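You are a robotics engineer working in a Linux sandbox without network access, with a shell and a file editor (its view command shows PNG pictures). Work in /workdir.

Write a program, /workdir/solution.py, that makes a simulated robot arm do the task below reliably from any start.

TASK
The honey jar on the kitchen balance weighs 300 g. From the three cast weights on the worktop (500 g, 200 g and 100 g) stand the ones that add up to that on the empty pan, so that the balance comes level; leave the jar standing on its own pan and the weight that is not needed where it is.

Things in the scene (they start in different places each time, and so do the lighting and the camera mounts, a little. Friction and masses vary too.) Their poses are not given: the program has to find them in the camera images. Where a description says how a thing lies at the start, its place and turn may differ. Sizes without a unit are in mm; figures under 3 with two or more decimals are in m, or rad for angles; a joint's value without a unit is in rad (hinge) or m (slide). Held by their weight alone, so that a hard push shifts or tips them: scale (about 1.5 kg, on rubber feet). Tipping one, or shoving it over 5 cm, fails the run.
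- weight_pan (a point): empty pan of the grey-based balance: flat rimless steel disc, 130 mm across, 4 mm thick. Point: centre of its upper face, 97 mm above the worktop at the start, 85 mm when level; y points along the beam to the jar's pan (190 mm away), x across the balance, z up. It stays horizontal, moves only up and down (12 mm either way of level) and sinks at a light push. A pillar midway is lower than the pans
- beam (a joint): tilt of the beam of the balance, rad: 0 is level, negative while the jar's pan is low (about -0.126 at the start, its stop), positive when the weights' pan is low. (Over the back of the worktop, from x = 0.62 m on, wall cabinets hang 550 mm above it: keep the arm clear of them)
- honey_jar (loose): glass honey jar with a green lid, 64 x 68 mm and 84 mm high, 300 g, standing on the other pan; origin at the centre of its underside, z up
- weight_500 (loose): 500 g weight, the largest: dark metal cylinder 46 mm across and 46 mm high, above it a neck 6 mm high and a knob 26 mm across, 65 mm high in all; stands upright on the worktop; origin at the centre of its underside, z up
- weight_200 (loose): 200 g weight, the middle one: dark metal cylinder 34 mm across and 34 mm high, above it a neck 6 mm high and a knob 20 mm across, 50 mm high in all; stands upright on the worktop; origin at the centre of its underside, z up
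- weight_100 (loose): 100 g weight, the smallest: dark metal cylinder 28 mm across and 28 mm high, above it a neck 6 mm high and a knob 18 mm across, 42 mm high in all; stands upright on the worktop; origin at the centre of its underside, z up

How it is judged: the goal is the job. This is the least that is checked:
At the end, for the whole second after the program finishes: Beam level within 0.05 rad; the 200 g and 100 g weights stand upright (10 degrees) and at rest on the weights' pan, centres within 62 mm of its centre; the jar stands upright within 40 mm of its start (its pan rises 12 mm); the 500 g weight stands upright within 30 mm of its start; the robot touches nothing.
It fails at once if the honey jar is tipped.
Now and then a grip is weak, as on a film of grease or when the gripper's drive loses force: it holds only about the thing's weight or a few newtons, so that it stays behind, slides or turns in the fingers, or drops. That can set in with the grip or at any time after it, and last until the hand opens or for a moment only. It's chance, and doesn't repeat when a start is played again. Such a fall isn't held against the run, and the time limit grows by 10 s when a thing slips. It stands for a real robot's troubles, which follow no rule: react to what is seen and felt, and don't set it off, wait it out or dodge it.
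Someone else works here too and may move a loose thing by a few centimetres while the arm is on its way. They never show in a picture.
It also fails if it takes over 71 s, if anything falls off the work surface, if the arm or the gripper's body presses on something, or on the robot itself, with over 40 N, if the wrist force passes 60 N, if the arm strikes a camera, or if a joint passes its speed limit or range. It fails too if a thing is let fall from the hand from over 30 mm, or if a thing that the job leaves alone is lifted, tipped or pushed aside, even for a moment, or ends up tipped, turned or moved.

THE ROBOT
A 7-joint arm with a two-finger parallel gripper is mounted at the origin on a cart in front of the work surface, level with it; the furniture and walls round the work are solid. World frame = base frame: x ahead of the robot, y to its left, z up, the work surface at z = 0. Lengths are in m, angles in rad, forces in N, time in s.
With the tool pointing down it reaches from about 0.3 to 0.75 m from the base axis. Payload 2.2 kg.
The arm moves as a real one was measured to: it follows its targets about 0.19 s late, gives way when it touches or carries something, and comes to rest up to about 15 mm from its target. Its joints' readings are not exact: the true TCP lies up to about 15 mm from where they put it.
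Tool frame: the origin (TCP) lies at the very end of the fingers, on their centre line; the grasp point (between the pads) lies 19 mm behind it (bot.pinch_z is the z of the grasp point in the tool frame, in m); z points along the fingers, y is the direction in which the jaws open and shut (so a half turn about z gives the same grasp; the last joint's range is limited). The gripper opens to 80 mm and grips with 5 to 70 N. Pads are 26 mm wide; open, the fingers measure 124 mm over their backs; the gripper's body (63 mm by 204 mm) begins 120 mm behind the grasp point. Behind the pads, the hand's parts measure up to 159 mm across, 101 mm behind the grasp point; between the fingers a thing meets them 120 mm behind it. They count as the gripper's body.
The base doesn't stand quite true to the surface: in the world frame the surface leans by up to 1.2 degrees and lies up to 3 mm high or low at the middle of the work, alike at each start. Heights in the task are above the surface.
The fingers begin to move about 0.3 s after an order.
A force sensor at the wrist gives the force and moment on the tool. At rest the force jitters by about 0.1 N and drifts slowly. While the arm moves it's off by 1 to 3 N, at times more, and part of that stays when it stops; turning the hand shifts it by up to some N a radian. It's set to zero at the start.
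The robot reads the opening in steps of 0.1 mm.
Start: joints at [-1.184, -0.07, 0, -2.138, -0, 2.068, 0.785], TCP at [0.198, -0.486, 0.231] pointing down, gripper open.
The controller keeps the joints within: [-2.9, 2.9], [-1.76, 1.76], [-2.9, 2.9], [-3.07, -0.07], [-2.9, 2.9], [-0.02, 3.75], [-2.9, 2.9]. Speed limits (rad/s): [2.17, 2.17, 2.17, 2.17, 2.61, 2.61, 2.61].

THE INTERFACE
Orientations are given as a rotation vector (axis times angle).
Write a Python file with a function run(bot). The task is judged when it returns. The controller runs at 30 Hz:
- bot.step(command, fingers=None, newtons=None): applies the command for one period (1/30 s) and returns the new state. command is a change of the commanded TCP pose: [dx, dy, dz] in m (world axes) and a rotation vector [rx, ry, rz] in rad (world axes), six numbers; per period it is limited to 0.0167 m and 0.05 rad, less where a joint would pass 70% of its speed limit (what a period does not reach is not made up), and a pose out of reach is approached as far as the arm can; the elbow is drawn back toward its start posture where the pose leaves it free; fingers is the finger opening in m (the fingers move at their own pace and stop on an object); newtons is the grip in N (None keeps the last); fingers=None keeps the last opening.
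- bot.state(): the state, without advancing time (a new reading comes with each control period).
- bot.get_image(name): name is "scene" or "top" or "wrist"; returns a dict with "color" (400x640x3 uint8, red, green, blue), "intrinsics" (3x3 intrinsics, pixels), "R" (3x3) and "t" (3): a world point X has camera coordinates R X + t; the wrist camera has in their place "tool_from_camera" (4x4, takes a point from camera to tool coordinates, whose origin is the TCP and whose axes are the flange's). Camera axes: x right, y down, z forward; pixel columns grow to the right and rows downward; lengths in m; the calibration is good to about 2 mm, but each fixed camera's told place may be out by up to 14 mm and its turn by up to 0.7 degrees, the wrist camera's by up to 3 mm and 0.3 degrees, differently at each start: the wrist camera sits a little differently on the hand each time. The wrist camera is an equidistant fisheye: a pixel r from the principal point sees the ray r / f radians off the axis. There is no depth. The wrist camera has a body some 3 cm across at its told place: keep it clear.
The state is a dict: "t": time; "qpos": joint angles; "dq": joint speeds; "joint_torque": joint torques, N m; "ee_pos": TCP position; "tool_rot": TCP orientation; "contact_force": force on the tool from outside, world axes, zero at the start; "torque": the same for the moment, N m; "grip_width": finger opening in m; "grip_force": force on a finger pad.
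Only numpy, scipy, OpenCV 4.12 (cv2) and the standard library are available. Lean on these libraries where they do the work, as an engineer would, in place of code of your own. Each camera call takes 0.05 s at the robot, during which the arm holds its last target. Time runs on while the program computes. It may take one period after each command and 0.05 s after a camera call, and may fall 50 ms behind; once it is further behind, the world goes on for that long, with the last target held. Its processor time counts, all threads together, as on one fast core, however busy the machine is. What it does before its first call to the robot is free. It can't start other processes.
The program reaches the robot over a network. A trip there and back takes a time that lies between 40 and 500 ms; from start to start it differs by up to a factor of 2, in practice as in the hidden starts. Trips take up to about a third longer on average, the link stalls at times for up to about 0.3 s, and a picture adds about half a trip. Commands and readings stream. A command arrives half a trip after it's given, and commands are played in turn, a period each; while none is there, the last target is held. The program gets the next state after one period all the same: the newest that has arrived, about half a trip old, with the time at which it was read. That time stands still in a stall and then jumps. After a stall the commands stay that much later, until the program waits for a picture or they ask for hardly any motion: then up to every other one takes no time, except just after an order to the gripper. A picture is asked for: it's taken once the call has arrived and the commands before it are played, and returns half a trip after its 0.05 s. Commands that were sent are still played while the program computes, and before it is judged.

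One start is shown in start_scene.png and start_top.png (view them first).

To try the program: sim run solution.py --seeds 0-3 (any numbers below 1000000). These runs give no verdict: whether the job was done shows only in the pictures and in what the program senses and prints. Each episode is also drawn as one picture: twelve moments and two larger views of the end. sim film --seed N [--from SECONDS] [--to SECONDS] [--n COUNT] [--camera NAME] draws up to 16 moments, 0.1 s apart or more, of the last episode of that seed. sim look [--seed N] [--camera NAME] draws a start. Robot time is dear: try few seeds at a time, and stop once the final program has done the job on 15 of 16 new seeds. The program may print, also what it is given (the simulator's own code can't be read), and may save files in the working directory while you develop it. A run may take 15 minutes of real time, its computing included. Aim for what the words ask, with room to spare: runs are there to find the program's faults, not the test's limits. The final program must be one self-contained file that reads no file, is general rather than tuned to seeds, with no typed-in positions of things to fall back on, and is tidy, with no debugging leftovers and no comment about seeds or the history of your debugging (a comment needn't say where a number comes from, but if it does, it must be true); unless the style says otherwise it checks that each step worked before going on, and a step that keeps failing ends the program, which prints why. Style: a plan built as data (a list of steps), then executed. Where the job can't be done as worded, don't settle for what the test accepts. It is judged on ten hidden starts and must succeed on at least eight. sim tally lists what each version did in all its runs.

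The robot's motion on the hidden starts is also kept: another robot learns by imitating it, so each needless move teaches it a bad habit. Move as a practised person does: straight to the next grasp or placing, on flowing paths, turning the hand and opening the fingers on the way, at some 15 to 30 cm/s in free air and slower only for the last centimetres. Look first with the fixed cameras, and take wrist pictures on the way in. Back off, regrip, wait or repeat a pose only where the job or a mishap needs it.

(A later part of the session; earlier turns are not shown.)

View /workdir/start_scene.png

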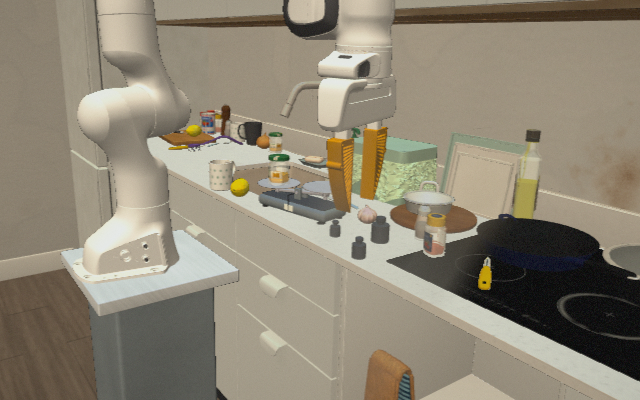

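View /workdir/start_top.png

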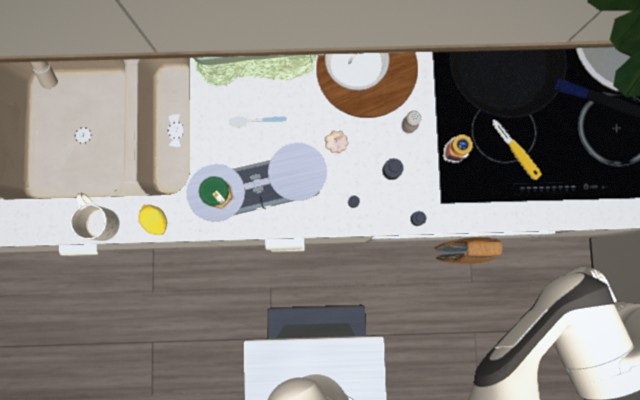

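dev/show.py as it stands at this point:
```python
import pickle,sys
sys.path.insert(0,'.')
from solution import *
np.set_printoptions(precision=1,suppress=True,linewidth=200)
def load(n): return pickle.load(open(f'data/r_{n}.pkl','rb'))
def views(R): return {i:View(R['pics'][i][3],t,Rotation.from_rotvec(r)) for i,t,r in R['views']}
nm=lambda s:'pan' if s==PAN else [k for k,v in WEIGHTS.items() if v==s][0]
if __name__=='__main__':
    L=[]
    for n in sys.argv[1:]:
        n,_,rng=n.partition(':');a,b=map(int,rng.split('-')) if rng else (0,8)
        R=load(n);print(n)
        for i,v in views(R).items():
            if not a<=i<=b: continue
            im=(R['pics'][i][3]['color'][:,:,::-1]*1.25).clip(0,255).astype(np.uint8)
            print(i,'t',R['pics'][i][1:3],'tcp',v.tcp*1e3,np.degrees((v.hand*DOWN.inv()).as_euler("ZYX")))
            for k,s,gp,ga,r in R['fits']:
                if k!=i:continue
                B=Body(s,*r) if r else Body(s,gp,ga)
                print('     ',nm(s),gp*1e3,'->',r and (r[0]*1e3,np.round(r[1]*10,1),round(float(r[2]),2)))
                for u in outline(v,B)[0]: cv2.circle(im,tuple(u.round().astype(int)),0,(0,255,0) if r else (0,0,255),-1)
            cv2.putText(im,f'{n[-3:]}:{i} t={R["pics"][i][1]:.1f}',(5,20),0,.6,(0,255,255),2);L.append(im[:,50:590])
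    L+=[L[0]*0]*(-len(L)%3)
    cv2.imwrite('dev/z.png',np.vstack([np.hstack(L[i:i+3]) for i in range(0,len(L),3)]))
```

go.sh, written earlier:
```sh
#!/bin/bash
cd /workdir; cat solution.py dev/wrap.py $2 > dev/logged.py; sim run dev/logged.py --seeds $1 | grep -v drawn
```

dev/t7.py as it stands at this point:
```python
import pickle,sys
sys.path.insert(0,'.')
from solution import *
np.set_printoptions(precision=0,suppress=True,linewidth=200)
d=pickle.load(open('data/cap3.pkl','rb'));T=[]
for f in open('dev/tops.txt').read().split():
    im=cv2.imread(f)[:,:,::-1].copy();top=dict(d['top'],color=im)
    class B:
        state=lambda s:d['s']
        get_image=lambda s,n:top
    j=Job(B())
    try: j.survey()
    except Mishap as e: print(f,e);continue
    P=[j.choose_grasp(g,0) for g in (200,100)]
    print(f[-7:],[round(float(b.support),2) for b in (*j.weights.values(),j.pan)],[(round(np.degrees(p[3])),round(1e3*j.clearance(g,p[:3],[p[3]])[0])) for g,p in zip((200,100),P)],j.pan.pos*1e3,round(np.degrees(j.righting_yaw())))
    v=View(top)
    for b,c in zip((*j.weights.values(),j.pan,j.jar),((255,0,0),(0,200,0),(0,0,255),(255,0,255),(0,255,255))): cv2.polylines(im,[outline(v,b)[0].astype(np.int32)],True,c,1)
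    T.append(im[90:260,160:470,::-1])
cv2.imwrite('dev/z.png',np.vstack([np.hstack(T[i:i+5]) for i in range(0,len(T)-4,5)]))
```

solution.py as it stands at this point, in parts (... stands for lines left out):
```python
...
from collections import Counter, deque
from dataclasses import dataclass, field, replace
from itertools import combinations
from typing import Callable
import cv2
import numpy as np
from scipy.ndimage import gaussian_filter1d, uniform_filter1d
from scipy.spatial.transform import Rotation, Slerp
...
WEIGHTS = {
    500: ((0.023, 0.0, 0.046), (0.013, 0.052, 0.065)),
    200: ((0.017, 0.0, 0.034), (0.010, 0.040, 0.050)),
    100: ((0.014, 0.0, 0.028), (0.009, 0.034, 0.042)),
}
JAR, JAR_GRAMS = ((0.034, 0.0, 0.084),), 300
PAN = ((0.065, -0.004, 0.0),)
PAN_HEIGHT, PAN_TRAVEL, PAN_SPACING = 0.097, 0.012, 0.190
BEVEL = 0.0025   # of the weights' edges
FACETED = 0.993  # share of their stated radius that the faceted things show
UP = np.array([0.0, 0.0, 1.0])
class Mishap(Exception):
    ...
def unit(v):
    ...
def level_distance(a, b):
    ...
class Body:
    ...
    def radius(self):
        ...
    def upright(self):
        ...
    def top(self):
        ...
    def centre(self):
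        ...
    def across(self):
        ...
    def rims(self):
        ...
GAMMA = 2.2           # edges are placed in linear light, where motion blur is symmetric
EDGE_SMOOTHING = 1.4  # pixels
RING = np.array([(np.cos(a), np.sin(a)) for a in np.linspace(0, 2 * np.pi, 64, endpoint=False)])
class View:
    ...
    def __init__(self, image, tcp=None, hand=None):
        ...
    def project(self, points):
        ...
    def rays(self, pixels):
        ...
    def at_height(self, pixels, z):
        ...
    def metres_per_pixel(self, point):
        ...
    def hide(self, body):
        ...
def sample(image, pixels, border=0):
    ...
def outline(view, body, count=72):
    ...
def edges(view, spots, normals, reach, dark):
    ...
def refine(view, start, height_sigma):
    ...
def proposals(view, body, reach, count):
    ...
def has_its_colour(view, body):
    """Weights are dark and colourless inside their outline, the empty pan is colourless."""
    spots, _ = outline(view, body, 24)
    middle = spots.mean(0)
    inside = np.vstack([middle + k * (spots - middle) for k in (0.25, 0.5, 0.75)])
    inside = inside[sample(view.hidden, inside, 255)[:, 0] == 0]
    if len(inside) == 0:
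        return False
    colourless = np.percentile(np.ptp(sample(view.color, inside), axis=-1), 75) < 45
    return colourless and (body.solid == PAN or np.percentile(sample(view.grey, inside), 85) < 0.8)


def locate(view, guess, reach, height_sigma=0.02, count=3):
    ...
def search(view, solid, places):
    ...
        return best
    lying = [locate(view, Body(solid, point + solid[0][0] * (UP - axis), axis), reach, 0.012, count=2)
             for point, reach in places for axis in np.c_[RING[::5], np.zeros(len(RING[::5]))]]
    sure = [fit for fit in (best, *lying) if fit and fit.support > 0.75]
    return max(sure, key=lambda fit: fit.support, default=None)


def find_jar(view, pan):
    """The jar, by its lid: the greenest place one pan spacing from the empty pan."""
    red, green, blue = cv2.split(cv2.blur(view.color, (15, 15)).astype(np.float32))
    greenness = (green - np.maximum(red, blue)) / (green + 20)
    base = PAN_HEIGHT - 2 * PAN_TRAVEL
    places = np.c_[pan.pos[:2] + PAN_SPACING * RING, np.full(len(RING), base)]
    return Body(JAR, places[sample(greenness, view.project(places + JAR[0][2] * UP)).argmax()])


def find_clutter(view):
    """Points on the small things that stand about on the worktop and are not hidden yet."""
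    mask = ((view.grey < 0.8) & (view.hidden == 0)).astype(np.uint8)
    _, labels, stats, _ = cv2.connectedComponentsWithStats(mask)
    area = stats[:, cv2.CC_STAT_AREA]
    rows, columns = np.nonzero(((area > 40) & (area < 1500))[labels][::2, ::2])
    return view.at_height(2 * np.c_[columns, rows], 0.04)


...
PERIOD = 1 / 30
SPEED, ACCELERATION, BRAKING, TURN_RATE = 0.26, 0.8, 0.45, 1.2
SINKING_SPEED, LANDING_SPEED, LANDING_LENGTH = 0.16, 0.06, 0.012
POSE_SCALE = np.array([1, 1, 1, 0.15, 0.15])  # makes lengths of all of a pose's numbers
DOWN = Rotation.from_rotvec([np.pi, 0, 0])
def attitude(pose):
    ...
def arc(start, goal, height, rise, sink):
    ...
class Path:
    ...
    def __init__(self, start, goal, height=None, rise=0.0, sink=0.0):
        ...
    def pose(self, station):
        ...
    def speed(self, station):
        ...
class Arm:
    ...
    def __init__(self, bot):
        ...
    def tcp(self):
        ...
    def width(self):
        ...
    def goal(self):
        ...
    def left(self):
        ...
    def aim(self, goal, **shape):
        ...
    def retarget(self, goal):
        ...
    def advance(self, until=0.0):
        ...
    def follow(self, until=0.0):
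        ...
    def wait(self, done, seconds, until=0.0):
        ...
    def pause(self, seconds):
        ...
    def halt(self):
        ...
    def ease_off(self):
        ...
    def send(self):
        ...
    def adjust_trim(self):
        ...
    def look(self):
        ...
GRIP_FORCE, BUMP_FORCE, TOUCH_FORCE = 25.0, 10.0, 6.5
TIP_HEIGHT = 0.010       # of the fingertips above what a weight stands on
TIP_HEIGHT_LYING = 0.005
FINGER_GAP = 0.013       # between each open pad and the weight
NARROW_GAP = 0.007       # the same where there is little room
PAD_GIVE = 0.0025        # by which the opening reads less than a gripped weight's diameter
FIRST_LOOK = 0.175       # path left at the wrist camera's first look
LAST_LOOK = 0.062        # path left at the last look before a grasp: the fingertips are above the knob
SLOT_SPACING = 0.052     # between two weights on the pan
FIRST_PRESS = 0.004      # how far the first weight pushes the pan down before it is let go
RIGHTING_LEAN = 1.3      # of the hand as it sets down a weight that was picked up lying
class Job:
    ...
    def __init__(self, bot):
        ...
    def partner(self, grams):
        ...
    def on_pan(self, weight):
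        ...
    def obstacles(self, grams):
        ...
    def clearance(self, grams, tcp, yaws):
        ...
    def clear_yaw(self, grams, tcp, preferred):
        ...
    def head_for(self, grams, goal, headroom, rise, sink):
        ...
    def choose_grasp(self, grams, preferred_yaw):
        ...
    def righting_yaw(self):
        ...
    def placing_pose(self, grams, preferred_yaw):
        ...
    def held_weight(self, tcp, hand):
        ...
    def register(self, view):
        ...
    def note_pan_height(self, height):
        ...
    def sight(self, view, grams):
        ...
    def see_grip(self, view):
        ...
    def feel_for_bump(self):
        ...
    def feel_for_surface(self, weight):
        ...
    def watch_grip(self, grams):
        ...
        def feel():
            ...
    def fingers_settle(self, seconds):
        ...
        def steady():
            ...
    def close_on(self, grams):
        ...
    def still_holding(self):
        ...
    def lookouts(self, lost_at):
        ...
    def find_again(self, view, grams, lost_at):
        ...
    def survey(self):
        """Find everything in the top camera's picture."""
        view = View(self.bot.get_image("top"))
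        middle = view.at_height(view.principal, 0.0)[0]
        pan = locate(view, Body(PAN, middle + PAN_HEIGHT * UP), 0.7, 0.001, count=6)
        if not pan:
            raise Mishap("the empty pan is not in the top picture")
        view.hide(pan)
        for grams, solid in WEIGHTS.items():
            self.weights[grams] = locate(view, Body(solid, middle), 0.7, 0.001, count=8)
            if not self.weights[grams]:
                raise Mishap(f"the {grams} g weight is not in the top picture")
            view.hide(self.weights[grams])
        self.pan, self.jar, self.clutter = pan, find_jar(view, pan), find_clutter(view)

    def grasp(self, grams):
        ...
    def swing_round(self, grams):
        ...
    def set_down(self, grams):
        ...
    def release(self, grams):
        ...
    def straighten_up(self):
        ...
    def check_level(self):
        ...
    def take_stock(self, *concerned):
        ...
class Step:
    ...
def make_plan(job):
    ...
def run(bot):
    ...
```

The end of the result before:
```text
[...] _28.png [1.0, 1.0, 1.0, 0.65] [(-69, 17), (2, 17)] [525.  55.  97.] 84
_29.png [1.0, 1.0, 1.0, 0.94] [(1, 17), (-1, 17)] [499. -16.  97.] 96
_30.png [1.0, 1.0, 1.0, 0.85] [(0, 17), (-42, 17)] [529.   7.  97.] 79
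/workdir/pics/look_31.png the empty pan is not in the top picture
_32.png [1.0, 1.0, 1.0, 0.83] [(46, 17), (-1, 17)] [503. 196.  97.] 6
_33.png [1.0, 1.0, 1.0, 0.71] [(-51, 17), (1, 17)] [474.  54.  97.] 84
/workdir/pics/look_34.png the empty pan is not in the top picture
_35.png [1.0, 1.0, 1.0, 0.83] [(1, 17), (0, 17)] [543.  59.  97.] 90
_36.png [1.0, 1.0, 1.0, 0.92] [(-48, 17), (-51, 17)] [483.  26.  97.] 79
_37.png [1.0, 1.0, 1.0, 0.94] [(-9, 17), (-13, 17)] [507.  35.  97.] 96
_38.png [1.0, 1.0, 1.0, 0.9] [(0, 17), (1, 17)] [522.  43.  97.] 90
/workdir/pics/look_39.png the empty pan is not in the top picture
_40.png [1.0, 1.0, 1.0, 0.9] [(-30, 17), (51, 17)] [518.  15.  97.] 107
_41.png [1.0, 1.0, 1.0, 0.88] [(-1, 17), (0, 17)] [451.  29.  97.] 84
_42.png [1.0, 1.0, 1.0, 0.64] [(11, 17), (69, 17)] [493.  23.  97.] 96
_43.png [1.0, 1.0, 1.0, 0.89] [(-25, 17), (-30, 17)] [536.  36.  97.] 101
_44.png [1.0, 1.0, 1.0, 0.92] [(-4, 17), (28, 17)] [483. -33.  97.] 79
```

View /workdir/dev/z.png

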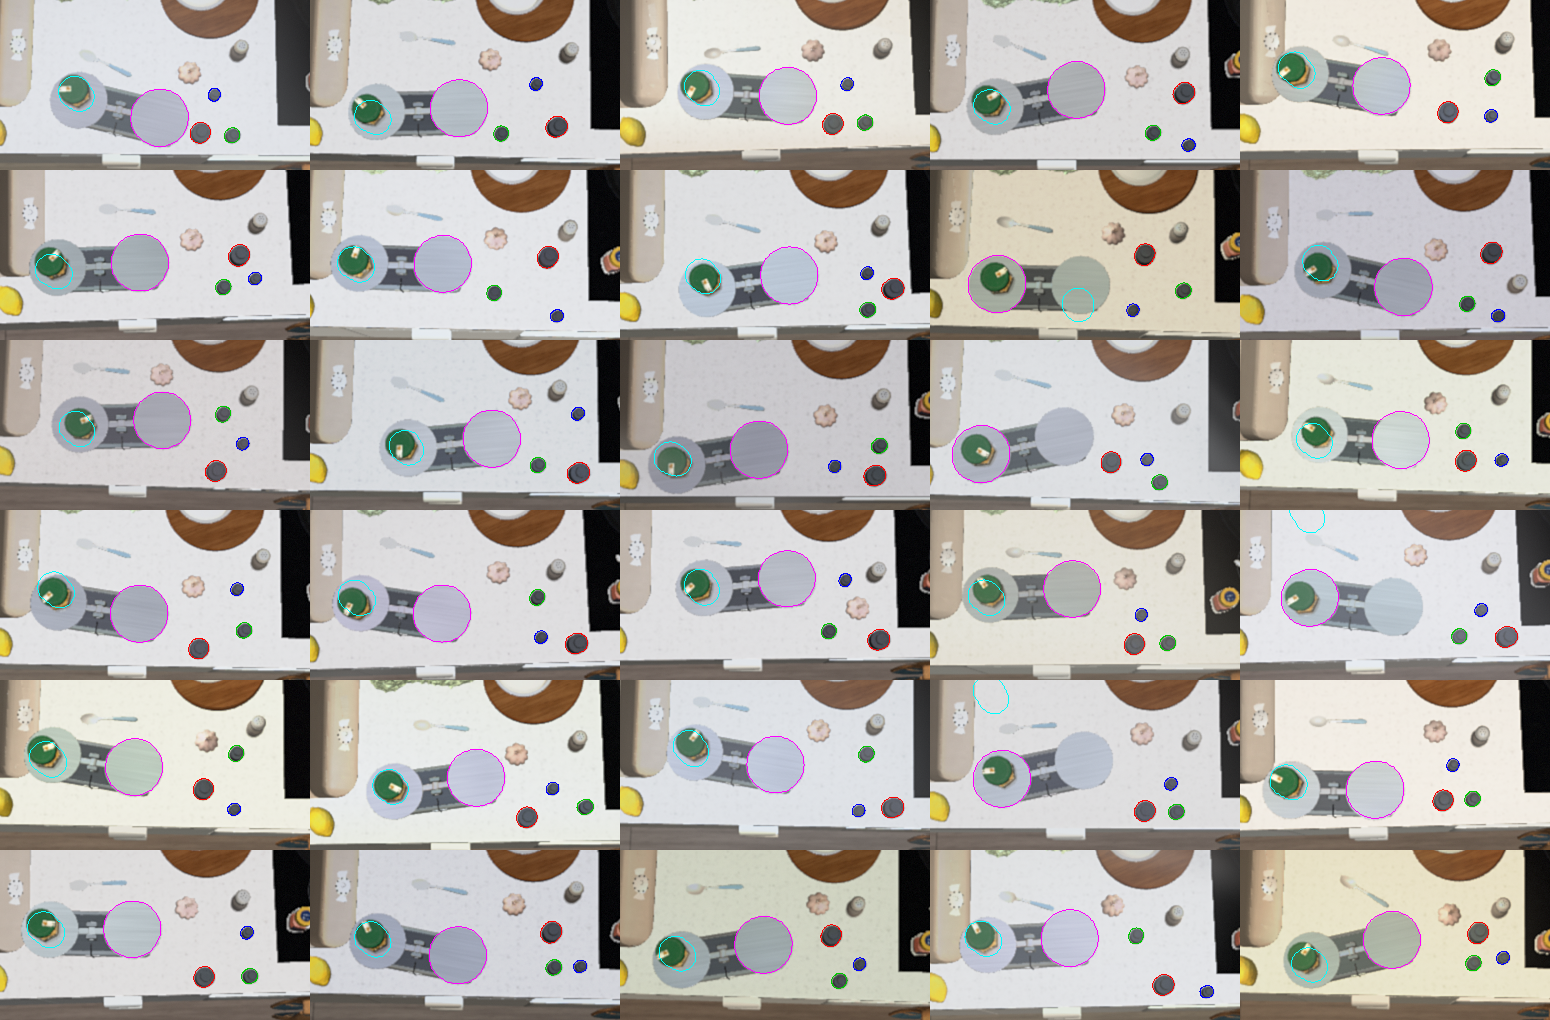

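```bash
cd /workdir; python3 - <<'E'
s=open('solution.py').read()
def rep(a,b):
    global s
    assert s.count(a)==1,a
    s=s.replace(a,b)
rep('"""Weights are dark and colourless inside their outline, the empty pan is colourless."""','"""Inside their outlines, weights are dark and colourless, and the empty pan is of one even shade."""')
rep('''    colourless = np.percentile(np.ptp(sample(view.color, inside), axis=-1), 75) < 45
    return colourless and (body.solid == PAN or np.percentile(sample(view.grey, inside), 85) < 0.8)
''','''    grey, tint = sample(view.grey, inside), np.ptp(sample(view.color, inside), axis=-1)
    if body.solid == PAN:
        return np.percentile(np.abs(grey - np.median(grey)), 80) < 0.1
    return np.percentile(grey, 85) < 0.8 and np.percentile(tint, 75) < 45
''')
a=s.index("def find_jar(");b=s.index("def find_clutter")
s=s[:a]+'''def find_balance(view, middle):
    """The empty pan, and the jar: a disc of even shade with a green lid one pan spacing from it."""
    red, green, blue = cv2.split(cv2.blur(view.color, (15, 15)).astype(np.float32))
    greenness = (green - np.maximum(red, blue)) / (green + 20)
    discs = [refine(view, disc, 0.001) for disc in proposals(view, Body(PAN, middle + PAN_HEIGHT * UP), 0.7, 6)]
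    for pan in sorted(discs, key=lambda disc: -disc.support):
        places = np.c_[pan.pos[:2] + PAN_SPACING * RING, np.full(len(RING), PAN_HEIGHT - 2 * PAN_TRAVEL)]
        lid = sample(greenness, view.project(places + JAR[0][2] * UP))
        if pan.support > 0.3 and lid.max() > 0.08 and has_its_colour(view, pan):
            return pan, Body(JAR, places[lid.argmax()])
    raise Mishap("the balance is not in the top picture")


'''+s[b:]
rep('''        pan = locate(view, Body(PAN, middle + PAN_HEIGHT * UP), 0.7, 0.001, count=6)
        if not pan:
            raise Mishap("the empty pan is not in the top picture")
''','''        pan, jar = find_balance(view, middle)
''')
rep("pan, find_jar(view, pan), find","pan, jar, find")
open('solution.py','w').write(s)
E
cat > dev/t8.py <<'E'
import pickle,sys
sys.path.insert(0,'.')
from solution import *
d=pickle.load(open('data/cap3.pkl','rb'))
for f in open('dev/tops.txt').read().split():
    view=View(dict(d['top'],color=cv2.imread(f)[:,:,::-1].copy()));middle=view.at_height(view.principal, 0.0)[0]
    red, green, blue = cv2.split(cv2.blur(view.color, (15, 15)).astype(np.float32))
    greenness = (green - np.maximum(red, blue)) / (green + 20);o=[]
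    for k,disc in enumerate(proposals(view, Body(PAN, middle + PAN_HEIGHT * UP), 0.7, 6)):
        pan=refine(view,disc,.001)
        places = np.c_[pan.pos[:2] + PAN_SPACING * RING, np.full(len(RING), PAN_HEIGHT - 2 * PAN_TRAVEL)]
        lid = sample(greenness, view.project(places + JAR[0][2] * UP)).max()
        if has_its_colour(view,pan):o.append('#%d y%.2f s%.2f g%.2f z%.0f'%(k,pan.pos[1],pan.support,lid,refine(view,disc,1).pos[2]*1e3))
    print(f[-7:],*o,sep=' | ')
E
python3 dev/t8.py; python3 dev/t7.py | grep -c ": \|not"
```

View /workdir/dev/z.png

```text
k_5.png | #1 y-0.00 s0.93 g0.16 z112 | #5 y-0.57 s0.43 g0.01 z145
k_6.png | #0 y0.02 s0.93 g0.29 z98 | #2 y-0.57 s0.42 g0.01 z50
k_7.png | #0 y-0.02 s0.93 g0.26 z116 | #3 y-0.61 s0.28 g0.00 z107
k_8.png | #1 y0.03 s0.89 g0.30 z110 | #4 y-0.57 s0.40 g0.00 z91
k_9.png | #0 y0.04 s0.78 g0.34 z126 | #2 y-0.14 s0.40 g0.07 z114 | #5 y-0.13 s0.24 g0.07 z43
_10.png | #0 y0.04 s0.89 g0.28 z113 | #4 y-0.62 s0.50 g0.00 z96
_11.png | #0 y0.06 s0.78 g0.29 z122 | #1 y-0.11 s0.44 g0.08 z102 | #3 y-0.10 s0.47 g0.08 z72
_12.png | #1 y-0.02 s0.92 g0.29 z113
_13.png | #1 y-0.01 s0.53 g0.30 z132
_14.png | #1 y-0.02 s0.54 g0.29 z135
_15.png | #1 y0.02 s0.61 g0.32 z129 | #3 y-0.55 s0.49 g0.00 z79
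_16.png | #1 y-0.04 s0.51 g0.30 z132
_17.png | #0 y-0.01 s0.92 g0.26 z117 | #5 y-0.59 s0.39 g0.00 z102
_18.png | #0 y-0.01 s0.88 g0.22 z109 | #2 y-0.57 s0.32 g0.00 z58 | #5 y-0.55 s0.32 g0.00 z48
_19.png | #1 y-0.05 s0.83 g0.25 z124 | #4 y-0.59 s0.43 g0.02 z93
_20.png | #0 y0.05 s0.86 g0.16 z121 | #4 y-0.59 s0.42 g0.00 z115
_21.png | #1 y0.05 s0.50 g0.20 z133 | #5 y-0.56 s0.44 g0.01 z89
_22.png | #1 y-0.00 s0.83 g0.28 z94 | #3 y-0.58 s0.49 g0.00 z90
_23.png | #0 y0.04 s0.90 g0.29 z104 | #2 y-0.56 s0.39 g0.00 z83
_24.png | #0 y0.06 s0.89 g0.24 z117 | #4 y-0.58 s0.40 g0.00 z104
_25.png | #0 y-0.02 s0.86 g0.30 z116 | #3 y-0.57 s0.43 g0.00 z69
_26.png | #0 y0.04 s0.90 g0.24 z100 | #2 y-0.56 s0.38 g0.00 z93
_27.png | #1 y0.01 s0.64 g0.17 z126 | #2 y-0.10 s0.40 g0.06 z118 | #3 y-0.09 s0.39 g0.06 z92 | #5 y-0.60 s0.35 g0.00 z106
_28.png | #0 y0.06 s0.65 g0.34 z125 | #3 y-0.56 s0.53 g0.00 z83
_29.png | #0 y-0.02 s0.94 g0.27 z108
_30.png | #0 y0.01 s0.85 g0.18 z119 | #3 y-0.59 s0.42 g0.02 z103
_31.png | #1 y0.00 s0.53 g0.29 z135 | #4 y-0.59 s0.43 g0.00 z122
_32.png | #1 y0.01 s0.64 g0.24 z128 | #4 y-0.60 s0.43 g0.00 z79
_33.png | #0 y0.05 s0.71 g0.33 z130 | #4 y-0.60 s0.46 g0.00 z91
_34.png | #1 y0.03 s0.60 g0.26 z131 | #5 y-0.34 s0.25 g0.00 z115
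_35.png | #0 y0.06 s0.83 g0.25 z117 | #3 y-0.58 s0.44 g0.00 z81
_36.png | #0 y0.03 s0.92 g0.28 z107 | #3 y-0.59 s0.39 g0.01 z120
_37.png | #1 y0.03 s0.94 g0.34 z109 | #3 y-0.56 s0.36 g0.00 z73
_38.png | #0 y0.04 s0.90 g0.20 z102 | #3 y-0.60 s0.25 g0.01 z47
_39.png | #1 y-0.05 s0.57 g0.29 z131
_40.png | #0 y0.02 s0.90 g0.23 z113 | #2 y-0.55 s0.43 g0.00 z57
_41.png | #1 y0.03 s0.88 g0.27 z105 | #2 y-0.55 s0.40 g0.00 z82
_42.png | #1 y0.02 s0.64 g0.26 z127 | #5 y-0.61 s0.40 g0.00 z134
_43.png | #0 y0.04 s0.89 g0.21 z116 | #3 y-0.59 s0.36 g0.00 z79
_44.png | #0 y-0.03 s0.92 g0.21 z110
0
```

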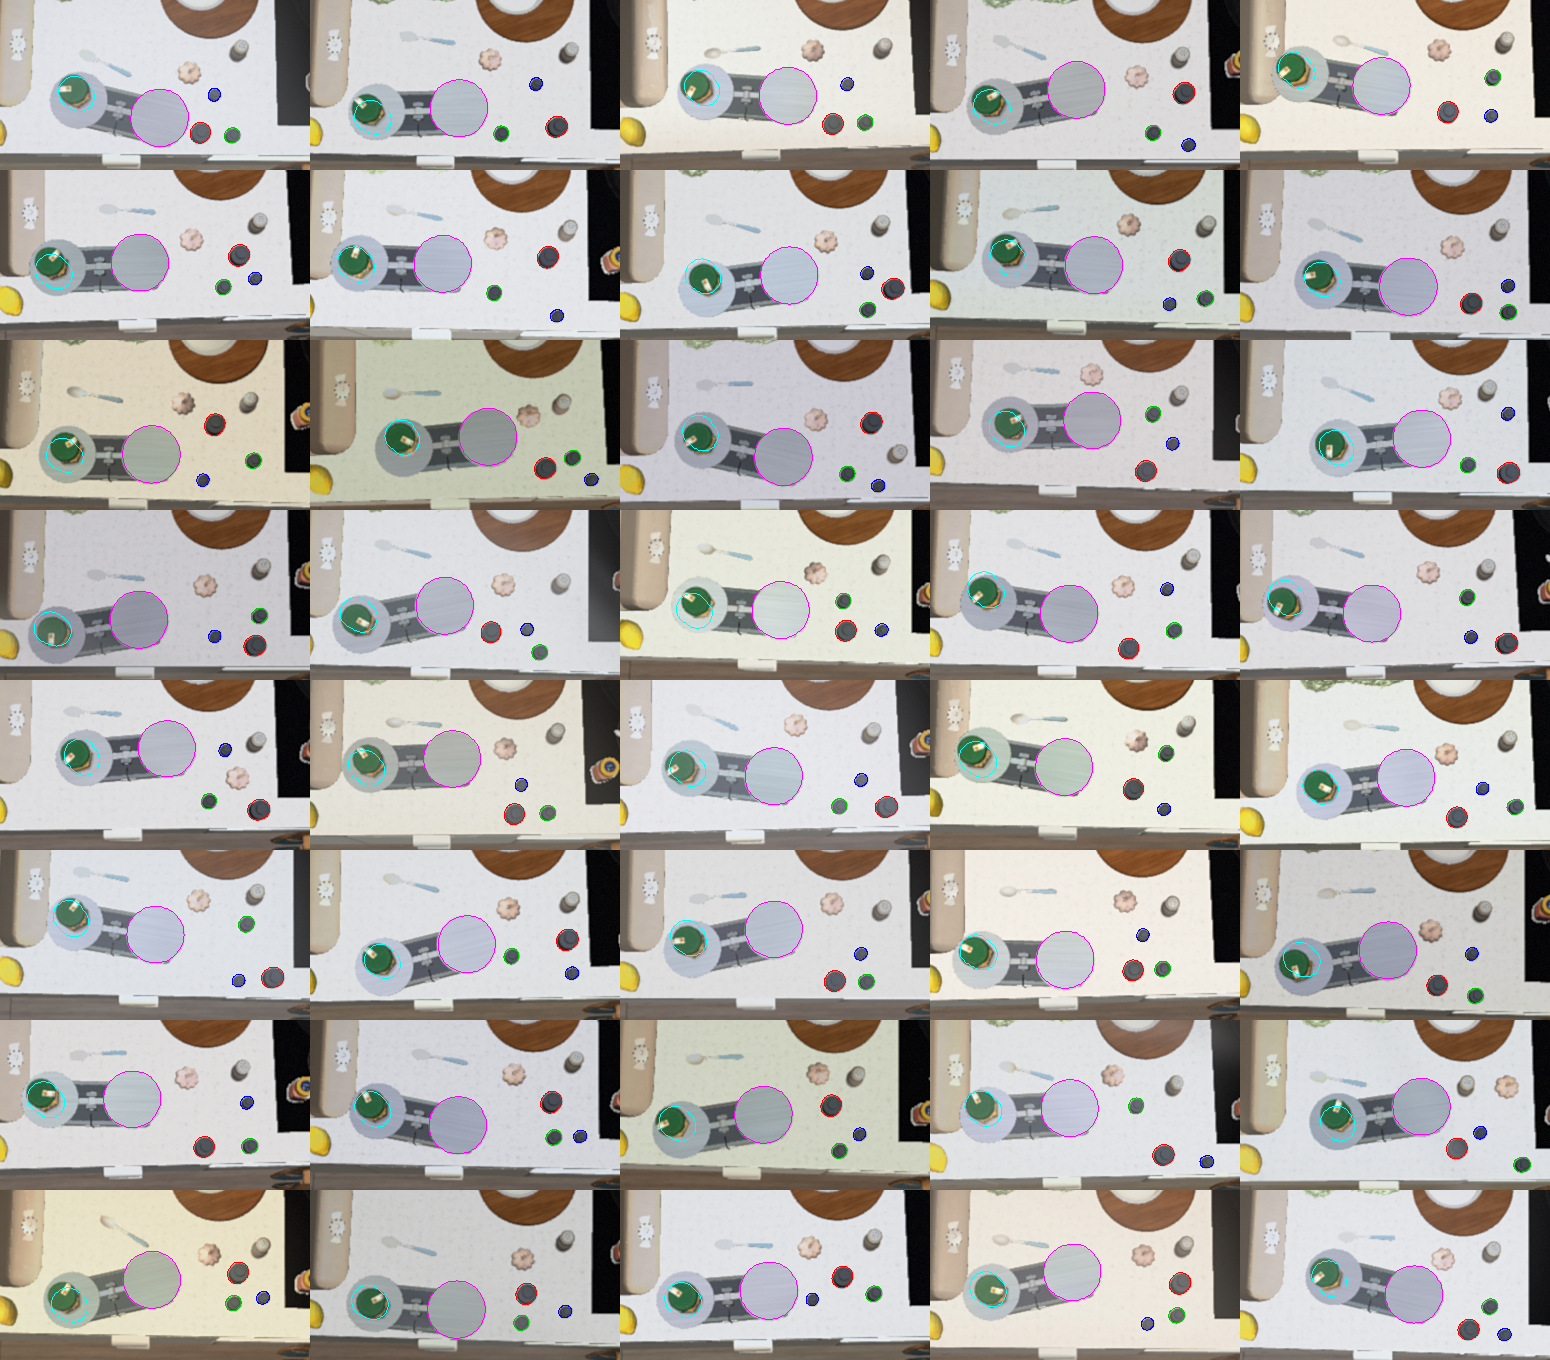

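```bash
cd /workdir; sed -i 's/lid.max() > 0.08/lid.max() > 0.11/' solution.py; rm pics/look_*; cat > dev/sum.py <<'E'
import sys;sys.path.insert(0,'dev')
from show import *
for n in sys.argv[1:]:
    R=load(n);V=views(R);o=[]
    for f in R['fits']:
        if f[0] not in V: continue
        d=level_distance(f[2],V[f[0]].tcp)
        if d<.06 or f[1]==PAN: o.append('%d:%s %s'%(f[0],nm(f[1]),'%.0f/%.2f'%(f[4][0][2]*1e3,f[4][2]) if f[4] else '-'))
    last=max(V);F={nm(f[1]):f[4][0] for f in R['fits'] if f[0]==last and f[4]}
    L=R['log'];w=np.array([l[3]['grip_width'] for l in L]);z=np.array([l[3]['ee_pos'][2] for l in L])
    print(n,' '.join(o));print('     from centre',[round(level_distance(F[g],F['pan'])*1e3) for g in (200,100) if g in F and 'pan' in F],'max Fz %.1f'%max(l[3]['contact_force'][2] for l in L))
E
dev/go.sh 14-21 | tee dev/last.txt; python3 dev/sum.py $(awk '/log /{print $2}' dev/last.txt)
```

```text
seed 14: ran (14.86 s, 0.28 s of it while the program computed)
  peaks (forces smoothed over 0.04 s; joint_speed as a share of its limit): {'wrist_N': 3.75, 'joint_speed': 0.59}
  printed:
    Balanced: the pan has sunk by 12 mm and is at rest.
    log 21179377
seed 15: ran (15.79 s, 0.18 s of it while the program computed)
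  peaks (forces smoothed over 0.04 s; joint_speed as a share of its limit): {'wrist_N': 3.74, 'joint_speed': 0.5}
  printed:
    Balanced: the pan has sunk by 12 mm and is at rest.
    log 21189169
seed 16: ran (14.76 s, 0.16 s of it while the program computed)
  peaks (forces smoothed over 0.04 s; joint_speed as a share of its limit): {'wrist_N': 3.76, 'joint_speed': 0.38}; upsets: ['weight_200 was moved 20 mm at 1.7 s']
  printed:
    Balanced: the pan has sunk by 10 mm and is at rest.
    log 21180381
seed 17: ran (15.9 s, 0.14 s of it while the program computed)
  peaks (forces smoothed over 0.04 s; joint_speed as a share of its limit): {'wrist_N': 3.75, 'joint_speed': 0.28}
  printed:
    Balanced: the pan has sunk by 14 mm and is at rest.
    log 21182735
seed 18: ran (16.0 s, 0.12 s of it while the program computed)
  peaks (forces smoothed over 0.04 s; joint_speed as a share of its limit): {'wrist_N': 3.77, 'joint_speed': 0.28}; upsets: ['weight_200 was moved 35 mm at 1.8 s']
  printed:
    Balanced: the pan has sunk by 17 mm and is at rest.
    log 21218218
seed 19: ran (16.38 s, 0.16 s of it while the program computed)
  peaks (forces smoothed over 0.04 s; joint_speed as a share of its limit): {'wrist_N': 3.75, 'joint_speed': 0.28}
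  printed:
    Balanced: the pan has sunk by 7 mm and is at rest.
    log 21220141
seed 20: ran (17.06 s, 0.24 s of it while the program computed)
  peaks (forces smoothed over 0.04 s; joint_speed as a share of its limit): {'wrist_N': 3.9, 'joint_speed': 0.41}; upsets: ['weight_200 was moved 26 mm at 1.4 s']
  printed:
    Balanced: the pan has sunk by 11 mm and is at rest.
    log 21217684
seed 21: ran (15.46 s, 0.14 s of it while the program computed)
  peaks (forces smoothed over 0.04 s; joint_speed as a share of its limit): {'wrist_N': 3.78, 'joint_speed': 0.33}
  printed:
    Balanced: the pan has sunk by 12 mm and is at rest.
    log 21224759
8 run
21179377 2:200 6/1.00 3:200 139/0.78 3:pan 97/0.89 4:200 104/1.00 5:100 7/1.00 6:100 133/0.76 6:pan 98/0.96 7:100 92/1.00 8:200 92/1.00 8:100 92/1.00 8:pan 88/0.96 9:200 92/1.00 9:100 93/1.00 9:pan 89/0.96
     from centre [25, 28] max Fz 2.5
21189169 2:200 6/1.00 3:200 - 3:pan 102/0.82 4:200 107/1.00 5:100 5/1.00 6:100 - 6:pan 100/0.83 7:100 92/0.88 8:200 89/1.00 8:100 90/1.00 8:pan 90/0.97 9:200 89/1.00 9:100 91/1.00 9:pan 90/0.99
     from centre [17, 38] max Fz 3.0
21180381 2:200 3/1.00 3:200 127/0.74 3:pan 98/0.97 4:200 104/0.97 5:100 6/1.00 6:100 134/0.70 6:pan 99/0.97 7:100 91/0.99 8:200 88/1.00 8:100 90/1.00 8:pan 90/0.93 9:200 89/1.00 9:100 91/1.00 9:pan 91/0.92
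     from centre [23, 32] max Fz 1.7
21182735 1:100 8/1.00 2:200 8/1.00 3:200 137/0.73 3:pan 107/0.76 4:200 106/0.98 5:100 12/1.00 6:100 - 6:pan 98/0.80 7:100 93/1.00 8:200 93/1.00 8:100 93/1.00 8:pan 90/0.96 9:200 94/1.00 9:100 94/1.00 9:pan 90/0.97
     from centre [23, 30] max Fz 2.6
21218218 3:200 8/0.97 4:200 136/0.74 4:pan 115/0.68 5:200 107/1.00 6:100 9/1.00 7:100 - 7:pan 100/0.88 8:100 91/1.00 9:200 93/1.00 9:100 92/1.00 9:pan 90/0.94 10:200 94/1.00 10:100 93/1.00 10:pan 90/0.94
     from centre [20, 34] max Fz 3.0
21220141 1:100 -1/0.89 2:200 2/1.00 3:200 - 3:pan 82/0.80 4:200 106/0.98 5:100 6/1.00 6:100 - 6:pan 96/0.87 7:100 94/0.86 8:200 90/1.00 8:100 90/1.00 8:pan 88/0.97 9:200 91/1.00 9:100 91/1.00 9:pan 89/0.96
     from centre [18, 35] max Fz 2.3
21217684 1:100 9/1.00 2:200 8/0.93 2:500 8/0.83 3:200 141/0.81 3:pan 100/0.97 4:200 106/1.00 5:100 11/1.00 6:100 134/0.73 6:pan 101/0.79 7:100 93/1.00 8:200 93/1.00 8:100 92/1.00 8:pan 91/0.69 9:200 94/1.00 9:100 93/1.00 9:pan 93/0.69 10:200 93/1.00 10:100 94/1.00 10:pan 92/0.76
     from centre [23, 30] max Fz 5.3
21224759 2:200 5/1.00 3:200 139/0.68 3:pan 99/0.99 4:200 105/0.96 5:100 8/1.00 6:100 136/0.72 6:pan 99/0.97 7:100 93/0.98 8:200 91/1.00 8:100 92/1.00 8:pan 89/1.00 9:200 92/1.00 9:100 92/1.00 9:pan 90/0.97
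     from centre [28, 25] max Fz 2.2
```

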